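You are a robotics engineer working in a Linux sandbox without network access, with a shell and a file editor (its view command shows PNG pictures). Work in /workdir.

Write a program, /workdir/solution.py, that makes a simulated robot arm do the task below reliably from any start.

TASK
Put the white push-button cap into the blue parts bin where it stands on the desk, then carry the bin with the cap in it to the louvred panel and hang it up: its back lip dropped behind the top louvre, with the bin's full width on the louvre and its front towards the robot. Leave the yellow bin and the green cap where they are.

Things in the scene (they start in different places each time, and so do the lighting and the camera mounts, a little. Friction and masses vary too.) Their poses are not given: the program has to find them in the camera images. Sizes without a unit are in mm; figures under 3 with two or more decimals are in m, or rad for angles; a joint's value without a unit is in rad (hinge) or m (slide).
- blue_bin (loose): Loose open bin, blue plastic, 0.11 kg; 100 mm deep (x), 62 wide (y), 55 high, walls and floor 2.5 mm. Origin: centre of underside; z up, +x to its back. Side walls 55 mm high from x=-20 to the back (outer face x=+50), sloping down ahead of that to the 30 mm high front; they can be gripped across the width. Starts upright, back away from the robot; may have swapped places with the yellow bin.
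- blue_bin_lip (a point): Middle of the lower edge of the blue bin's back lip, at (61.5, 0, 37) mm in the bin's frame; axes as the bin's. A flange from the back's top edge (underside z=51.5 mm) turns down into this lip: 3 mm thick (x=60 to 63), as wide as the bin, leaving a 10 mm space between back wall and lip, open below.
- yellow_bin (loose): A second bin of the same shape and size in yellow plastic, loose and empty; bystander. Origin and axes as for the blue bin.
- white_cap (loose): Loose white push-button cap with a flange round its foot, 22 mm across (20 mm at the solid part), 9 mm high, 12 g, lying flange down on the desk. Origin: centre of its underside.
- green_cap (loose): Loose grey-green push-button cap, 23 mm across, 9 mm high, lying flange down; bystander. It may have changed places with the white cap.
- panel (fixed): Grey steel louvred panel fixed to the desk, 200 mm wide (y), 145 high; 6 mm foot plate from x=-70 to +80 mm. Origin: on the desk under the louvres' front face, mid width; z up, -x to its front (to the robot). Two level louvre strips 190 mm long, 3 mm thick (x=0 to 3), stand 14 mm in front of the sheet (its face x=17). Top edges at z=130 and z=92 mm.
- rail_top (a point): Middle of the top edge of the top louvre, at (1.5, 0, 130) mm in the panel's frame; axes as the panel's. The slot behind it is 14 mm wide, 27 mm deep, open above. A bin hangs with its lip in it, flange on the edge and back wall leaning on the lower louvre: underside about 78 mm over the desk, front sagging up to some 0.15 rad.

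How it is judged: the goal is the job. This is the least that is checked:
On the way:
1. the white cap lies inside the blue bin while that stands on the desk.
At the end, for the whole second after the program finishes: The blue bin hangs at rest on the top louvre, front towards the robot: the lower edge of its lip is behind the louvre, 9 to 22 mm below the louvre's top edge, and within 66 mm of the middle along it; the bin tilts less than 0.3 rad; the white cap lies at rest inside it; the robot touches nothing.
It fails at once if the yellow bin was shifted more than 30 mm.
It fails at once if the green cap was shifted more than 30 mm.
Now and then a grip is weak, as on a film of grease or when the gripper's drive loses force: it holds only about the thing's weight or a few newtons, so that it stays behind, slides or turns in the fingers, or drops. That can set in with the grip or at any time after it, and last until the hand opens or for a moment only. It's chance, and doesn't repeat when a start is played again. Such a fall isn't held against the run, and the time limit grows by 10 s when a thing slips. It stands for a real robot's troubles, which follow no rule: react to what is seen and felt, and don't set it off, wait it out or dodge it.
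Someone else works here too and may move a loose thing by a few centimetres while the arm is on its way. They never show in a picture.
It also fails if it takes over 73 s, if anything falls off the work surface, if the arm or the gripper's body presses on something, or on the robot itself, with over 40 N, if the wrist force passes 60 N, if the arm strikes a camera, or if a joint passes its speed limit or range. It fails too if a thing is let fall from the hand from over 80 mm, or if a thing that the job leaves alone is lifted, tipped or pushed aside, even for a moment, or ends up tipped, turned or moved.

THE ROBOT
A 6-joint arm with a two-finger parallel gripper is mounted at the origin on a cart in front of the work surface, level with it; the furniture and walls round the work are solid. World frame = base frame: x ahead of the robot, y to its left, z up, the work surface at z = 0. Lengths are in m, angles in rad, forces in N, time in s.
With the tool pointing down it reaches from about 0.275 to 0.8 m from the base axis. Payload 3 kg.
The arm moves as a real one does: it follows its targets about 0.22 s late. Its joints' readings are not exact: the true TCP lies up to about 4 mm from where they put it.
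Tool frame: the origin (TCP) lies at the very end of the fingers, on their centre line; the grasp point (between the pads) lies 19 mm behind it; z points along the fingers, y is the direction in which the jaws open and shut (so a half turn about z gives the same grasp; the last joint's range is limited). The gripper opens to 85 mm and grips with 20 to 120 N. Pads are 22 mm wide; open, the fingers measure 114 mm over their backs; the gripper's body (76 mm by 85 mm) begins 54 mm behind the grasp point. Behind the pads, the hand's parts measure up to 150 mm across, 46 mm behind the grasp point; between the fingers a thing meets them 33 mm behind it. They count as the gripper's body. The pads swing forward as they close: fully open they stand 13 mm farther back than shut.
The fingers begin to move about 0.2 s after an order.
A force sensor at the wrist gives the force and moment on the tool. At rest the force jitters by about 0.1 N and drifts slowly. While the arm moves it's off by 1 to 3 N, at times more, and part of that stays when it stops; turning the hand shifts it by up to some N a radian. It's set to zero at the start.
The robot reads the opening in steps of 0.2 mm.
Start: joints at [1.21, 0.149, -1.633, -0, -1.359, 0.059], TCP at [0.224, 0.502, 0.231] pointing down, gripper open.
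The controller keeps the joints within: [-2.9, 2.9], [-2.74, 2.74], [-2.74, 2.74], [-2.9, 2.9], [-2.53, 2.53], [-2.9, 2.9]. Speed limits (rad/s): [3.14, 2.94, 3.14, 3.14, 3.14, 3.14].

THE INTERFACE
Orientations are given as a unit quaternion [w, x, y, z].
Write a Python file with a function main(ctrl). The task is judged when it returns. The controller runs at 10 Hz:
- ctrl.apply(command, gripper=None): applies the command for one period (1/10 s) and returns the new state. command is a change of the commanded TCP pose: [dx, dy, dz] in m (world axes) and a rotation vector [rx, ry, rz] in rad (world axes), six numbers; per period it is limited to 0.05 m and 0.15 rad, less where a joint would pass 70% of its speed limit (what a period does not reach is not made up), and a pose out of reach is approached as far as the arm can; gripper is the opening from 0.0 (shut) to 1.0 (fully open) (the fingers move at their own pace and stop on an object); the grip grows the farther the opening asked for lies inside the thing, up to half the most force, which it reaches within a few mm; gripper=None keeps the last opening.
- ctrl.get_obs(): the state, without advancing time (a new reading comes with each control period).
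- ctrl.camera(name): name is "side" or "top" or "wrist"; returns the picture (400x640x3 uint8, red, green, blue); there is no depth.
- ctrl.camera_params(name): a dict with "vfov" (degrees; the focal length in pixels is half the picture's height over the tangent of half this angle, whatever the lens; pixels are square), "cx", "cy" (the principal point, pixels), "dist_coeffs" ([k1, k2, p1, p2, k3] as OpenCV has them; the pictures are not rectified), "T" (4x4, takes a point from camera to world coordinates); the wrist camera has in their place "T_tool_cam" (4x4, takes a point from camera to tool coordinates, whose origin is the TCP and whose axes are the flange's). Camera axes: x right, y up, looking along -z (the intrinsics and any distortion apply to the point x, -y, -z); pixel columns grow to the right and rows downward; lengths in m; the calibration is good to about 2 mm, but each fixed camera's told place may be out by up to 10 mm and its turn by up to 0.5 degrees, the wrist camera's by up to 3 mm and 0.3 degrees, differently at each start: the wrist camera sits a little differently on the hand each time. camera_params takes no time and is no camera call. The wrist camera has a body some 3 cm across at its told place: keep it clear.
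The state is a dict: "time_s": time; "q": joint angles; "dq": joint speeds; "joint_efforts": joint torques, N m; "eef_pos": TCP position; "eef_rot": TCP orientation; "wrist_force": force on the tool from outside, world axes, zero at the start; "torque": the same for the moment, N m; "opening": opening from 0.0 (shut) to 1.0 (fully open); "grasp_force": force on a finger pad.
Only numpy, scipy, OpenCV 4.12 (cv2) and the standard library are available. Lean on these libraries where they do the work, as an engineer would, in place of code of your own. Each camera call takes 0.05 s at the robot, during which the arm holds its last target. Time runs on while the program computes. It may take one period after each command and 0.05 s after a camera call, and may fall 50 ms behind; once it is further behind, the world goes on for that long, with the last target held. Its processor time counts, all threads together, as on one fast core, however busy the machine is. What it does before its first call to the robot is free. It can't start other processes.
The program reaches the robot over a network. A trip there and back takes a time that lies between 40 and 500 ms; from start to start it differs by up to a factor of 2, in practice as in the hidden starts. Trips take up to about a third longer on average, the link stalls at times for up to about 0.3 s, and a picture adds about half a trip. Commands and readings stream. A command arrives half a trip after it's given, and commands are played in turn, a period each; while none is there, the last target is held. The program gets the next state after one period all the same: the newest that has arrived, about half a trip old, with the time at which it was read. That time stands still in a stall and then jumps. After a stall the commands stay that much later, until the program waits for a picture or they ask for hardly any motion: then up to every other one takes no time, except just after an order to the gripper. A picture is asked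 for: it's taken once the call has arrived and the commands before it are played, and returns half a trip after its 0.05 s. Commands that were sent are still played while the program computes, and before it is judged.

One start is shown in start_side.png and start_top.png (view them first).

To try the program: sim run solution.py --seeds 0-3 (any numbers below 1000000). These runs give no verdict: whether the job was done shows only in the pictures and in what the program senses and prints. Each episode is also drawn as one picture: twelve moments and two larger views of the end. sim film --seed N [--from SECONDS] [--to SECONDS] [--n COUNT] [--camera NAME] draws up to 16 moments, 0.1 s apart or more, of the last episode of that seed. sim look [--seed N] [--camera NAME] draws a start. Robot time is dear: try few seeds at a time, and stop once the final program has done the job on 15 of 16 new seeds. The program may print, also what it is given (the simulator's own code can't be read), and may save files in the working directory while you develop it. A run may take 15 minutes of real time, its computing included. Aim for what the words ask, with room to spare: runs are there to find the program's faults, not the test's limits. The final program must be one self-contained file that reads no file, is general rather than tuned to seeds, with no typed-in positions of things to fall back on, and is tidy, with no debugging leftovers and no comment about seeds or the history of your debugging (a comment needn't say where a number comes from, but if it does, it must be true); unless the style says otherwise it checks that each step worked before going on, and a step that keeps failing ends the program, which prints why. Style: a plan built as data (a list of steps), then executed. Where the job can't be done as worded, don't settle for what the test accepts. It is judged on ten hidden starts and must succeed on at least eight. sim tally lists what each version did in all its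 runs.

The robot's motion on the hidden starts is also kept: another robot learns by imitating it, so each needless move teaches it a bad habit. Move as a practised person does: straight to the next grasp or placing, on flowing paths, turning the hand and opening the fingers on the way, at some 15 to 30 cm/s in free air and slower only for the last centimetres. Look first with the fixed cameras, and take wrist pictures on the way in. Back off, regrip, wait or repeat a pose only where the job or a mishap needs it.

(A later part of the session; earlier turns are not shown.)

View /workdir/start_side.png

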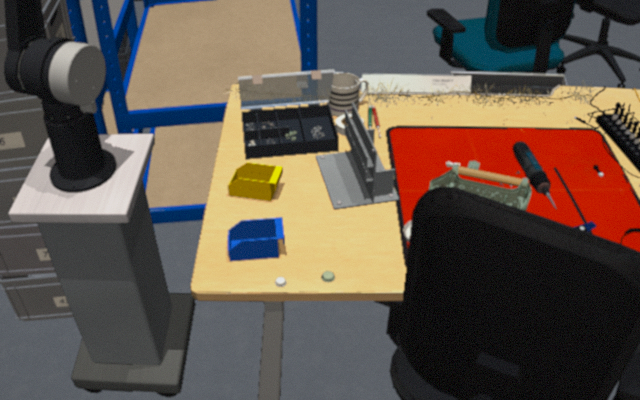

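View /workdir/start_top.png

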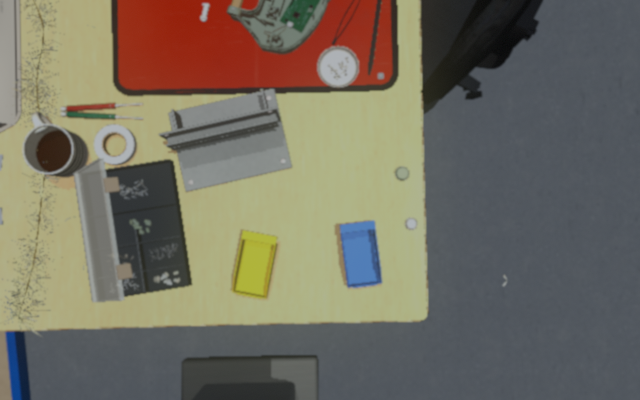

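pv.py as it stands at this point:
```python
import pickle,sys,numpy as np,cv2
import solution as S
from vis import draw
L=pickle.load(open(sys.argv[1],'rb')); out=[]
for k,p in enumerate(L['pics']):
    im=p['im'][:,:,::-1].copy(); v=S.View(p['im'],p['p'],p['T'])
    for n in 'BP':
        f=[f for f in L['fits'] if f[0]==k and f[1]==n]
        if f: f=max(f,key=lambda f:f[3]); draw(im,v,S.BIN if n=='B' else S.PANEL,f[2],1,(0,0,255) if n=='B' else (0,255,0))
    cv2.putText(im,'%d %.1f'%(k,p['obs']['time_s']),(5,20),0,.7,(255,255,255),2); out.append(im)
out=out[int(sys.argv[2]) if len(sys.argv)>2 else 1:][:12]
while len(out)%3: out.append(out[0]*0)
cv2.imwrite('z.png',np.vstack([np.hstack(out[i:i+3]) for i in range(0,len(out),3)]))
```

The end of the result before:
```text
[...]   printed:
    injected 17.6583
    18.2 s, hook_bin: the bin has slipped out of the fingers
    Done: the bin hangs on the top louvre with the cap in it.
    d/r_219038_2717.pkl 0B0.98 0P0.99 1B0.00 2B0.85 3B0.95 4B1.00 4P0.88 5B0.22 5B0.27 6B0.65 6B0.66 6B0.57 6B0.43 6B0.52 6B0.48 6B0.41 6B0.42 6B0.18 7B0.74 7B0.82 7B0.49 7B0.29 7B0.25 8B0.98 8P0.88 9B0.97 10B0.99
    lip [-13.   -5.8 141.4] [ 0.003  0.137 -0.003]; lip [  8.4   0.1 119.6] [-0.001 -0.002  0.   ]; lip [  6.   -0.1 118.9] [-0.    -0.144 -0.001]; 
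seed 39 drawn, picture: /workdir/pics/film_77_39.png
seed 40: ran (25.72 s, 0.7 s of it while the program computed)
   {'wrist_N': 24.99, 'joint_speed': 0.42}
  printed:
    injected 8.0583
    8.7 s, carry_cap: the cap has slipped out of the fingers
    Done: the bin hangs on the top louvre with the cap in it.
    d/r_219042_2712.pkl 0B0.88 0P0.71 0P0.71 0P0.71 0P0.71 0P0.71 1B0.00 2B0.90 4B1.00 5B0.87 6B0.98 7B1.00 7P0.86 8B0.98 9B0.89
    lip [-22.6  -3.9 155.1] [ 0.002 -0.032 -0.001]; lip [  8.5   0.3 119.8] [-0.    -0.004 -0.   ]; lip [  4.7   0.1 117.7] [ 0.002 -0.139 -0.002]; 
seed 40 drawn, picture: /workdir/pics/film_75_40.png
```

```bash
cd /workdir; python3 pv.py d/r_218953_2611.pkl 5; cp z.png z2.png; python3 pv.py d/r_218923_2610.pkl 1; cp z.png z3.png; python3 pv.py d/r_219038_2717.pkl 5
```

View /workdir/z2.png

View /workdir/z3.png

View /workdir/z.png

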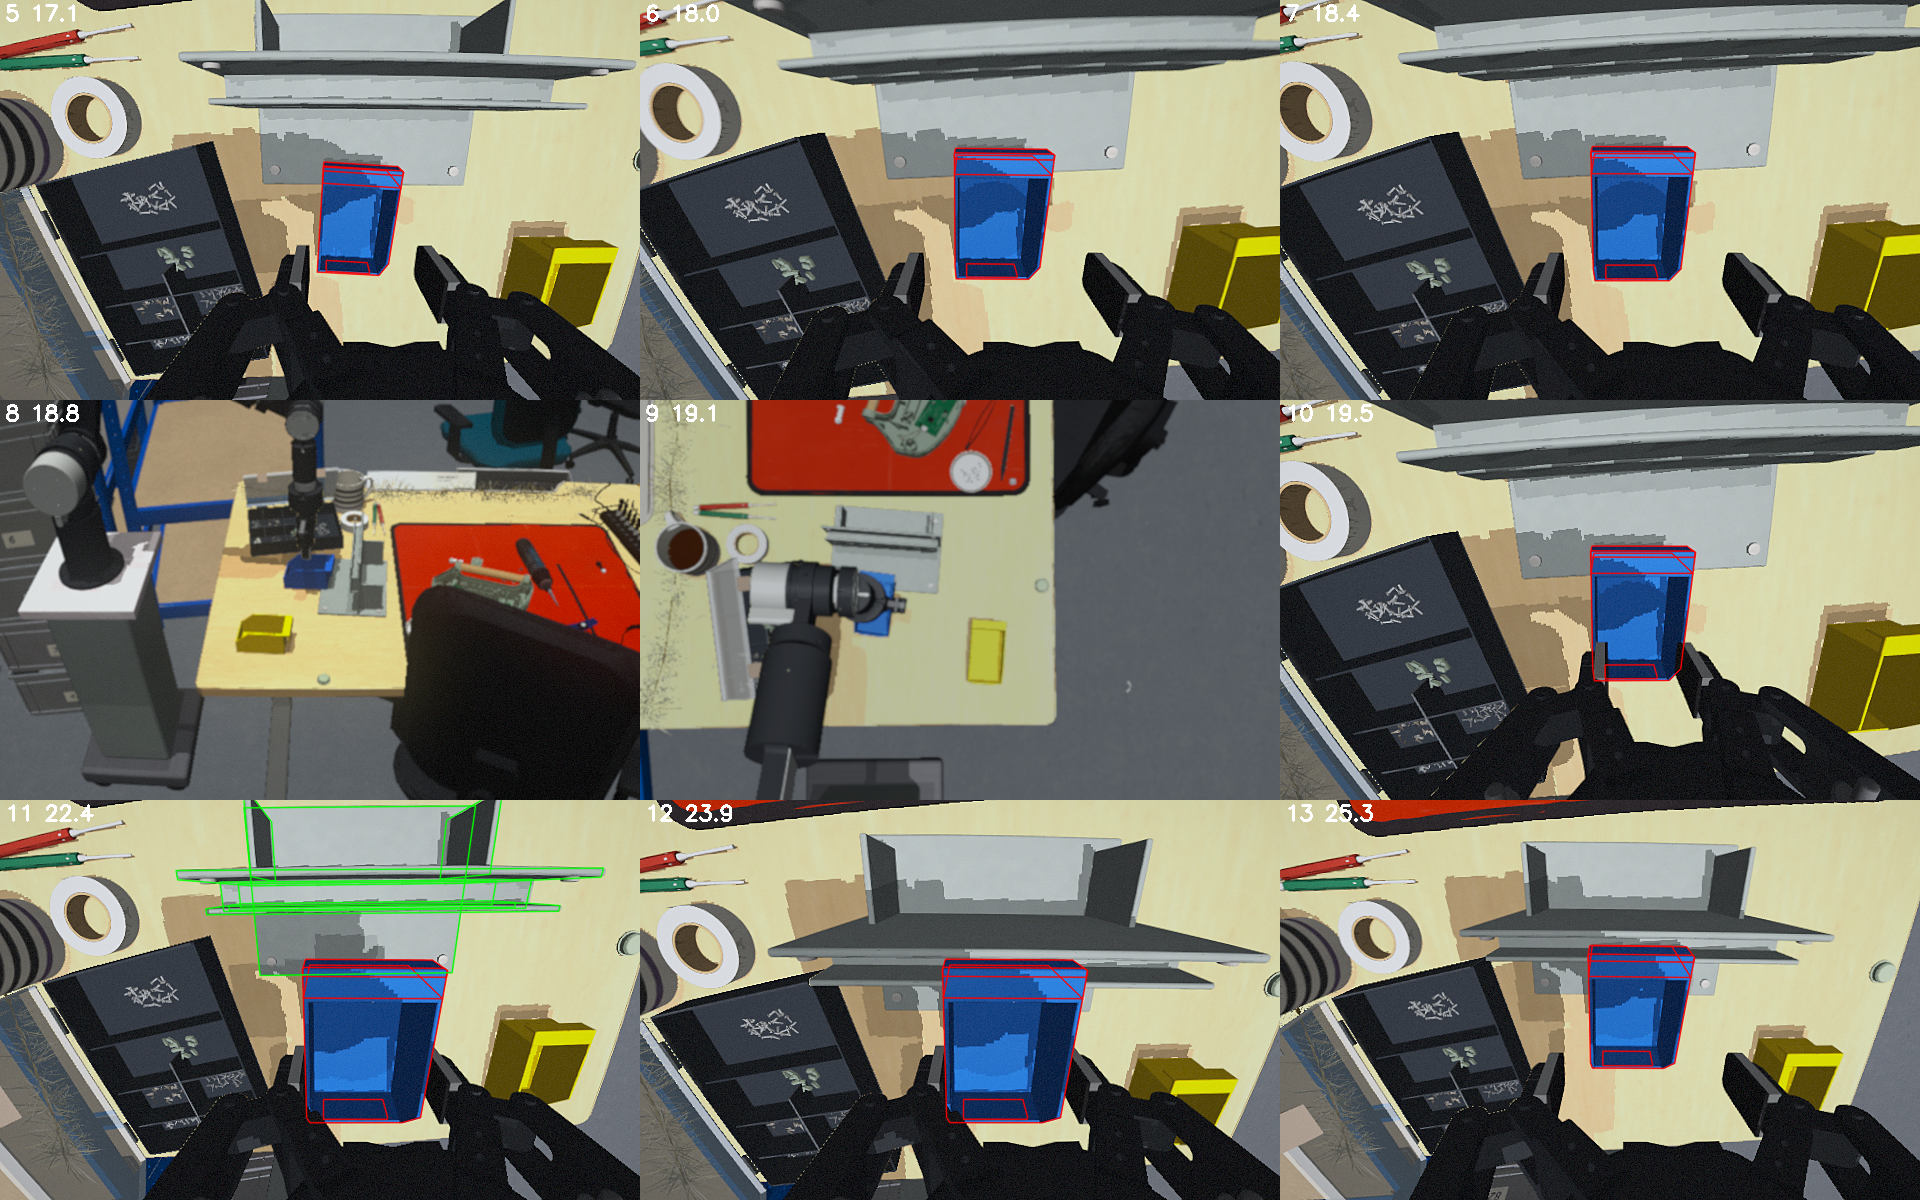

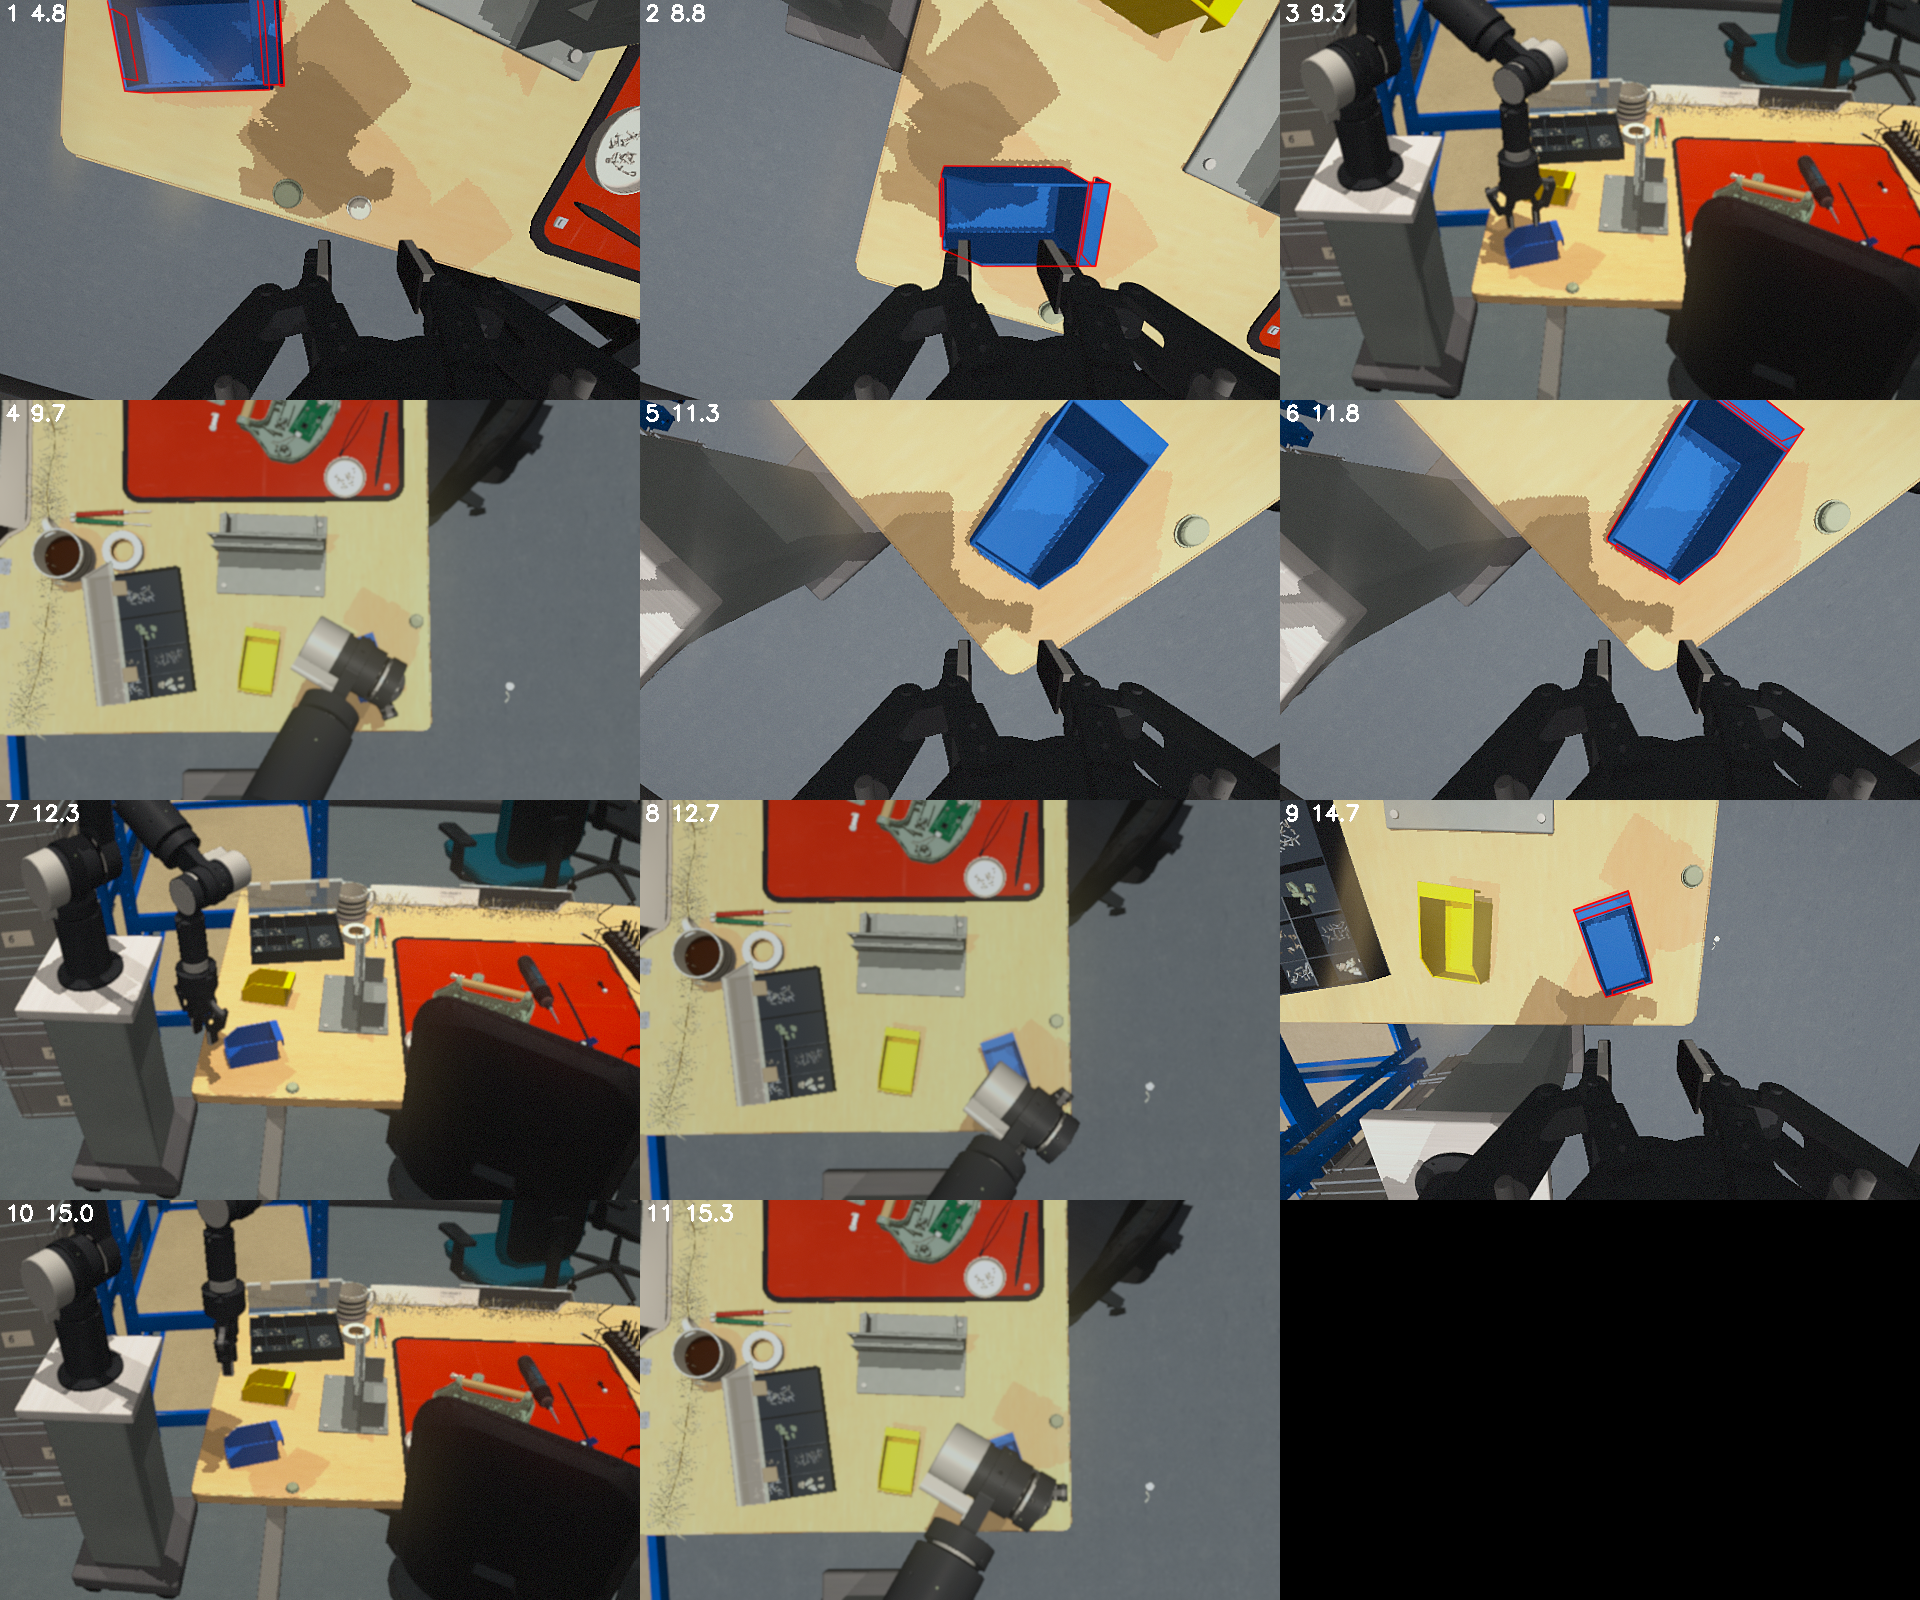

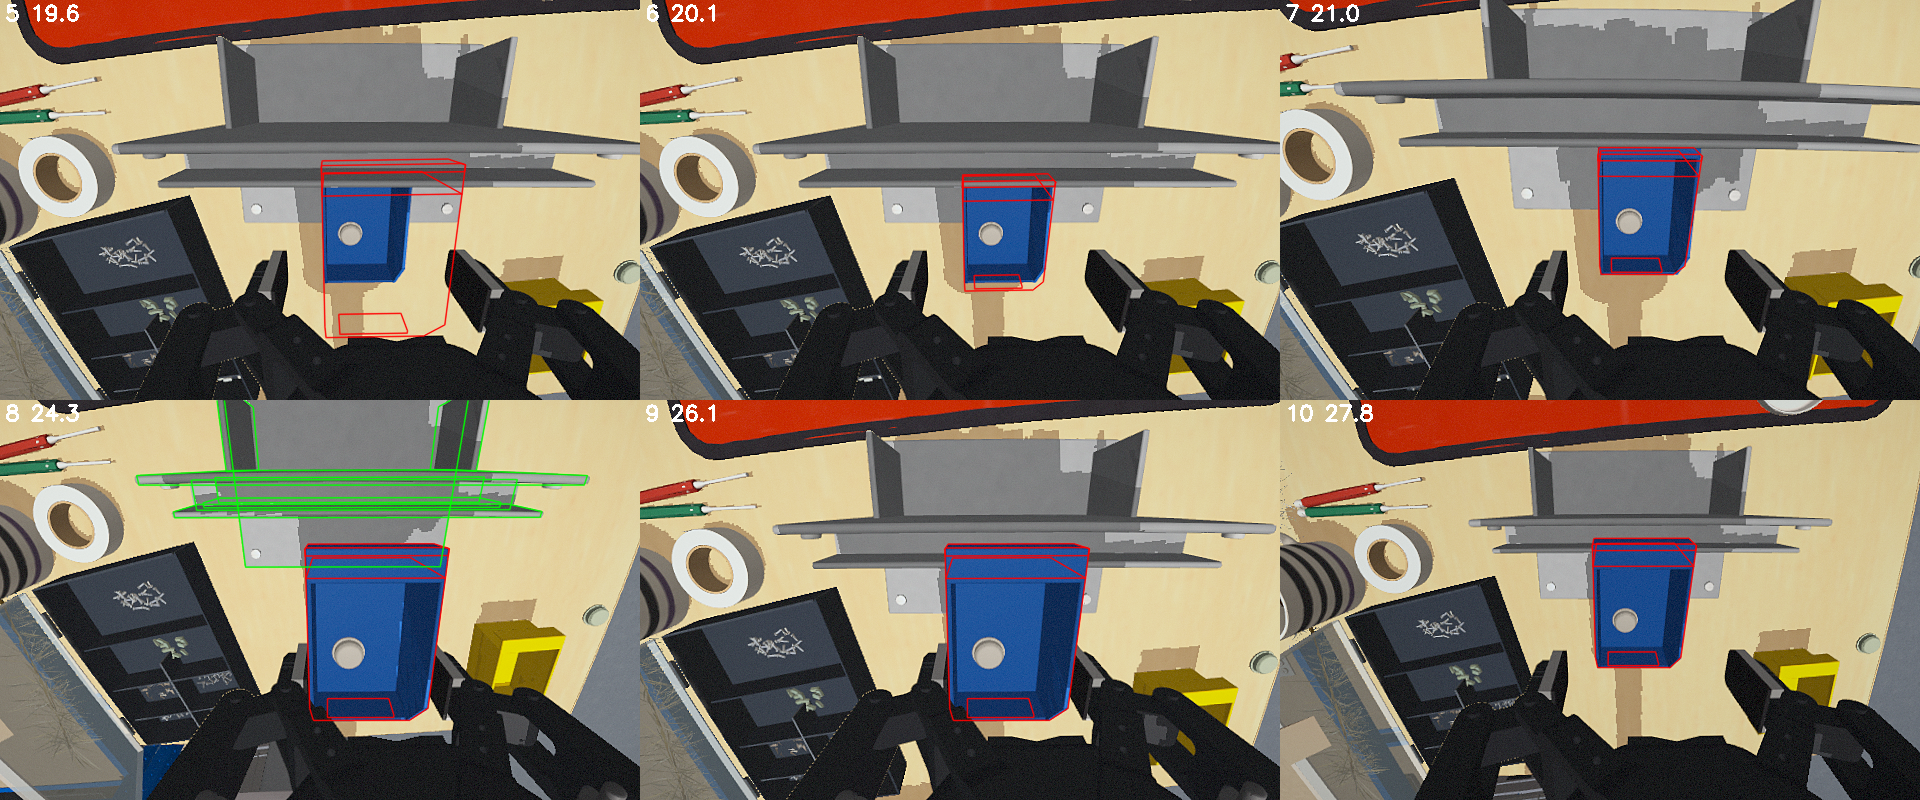

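```bash
cd /workdir; sim film --seed 32 --from 15.6 --to 17.2 --n 12 --camera side
```

```text
picture: /workdir/pics/part_0_32.png
```

View /workdir/pics/part_0_32.png

View /workdir/pics/film_72_32.png

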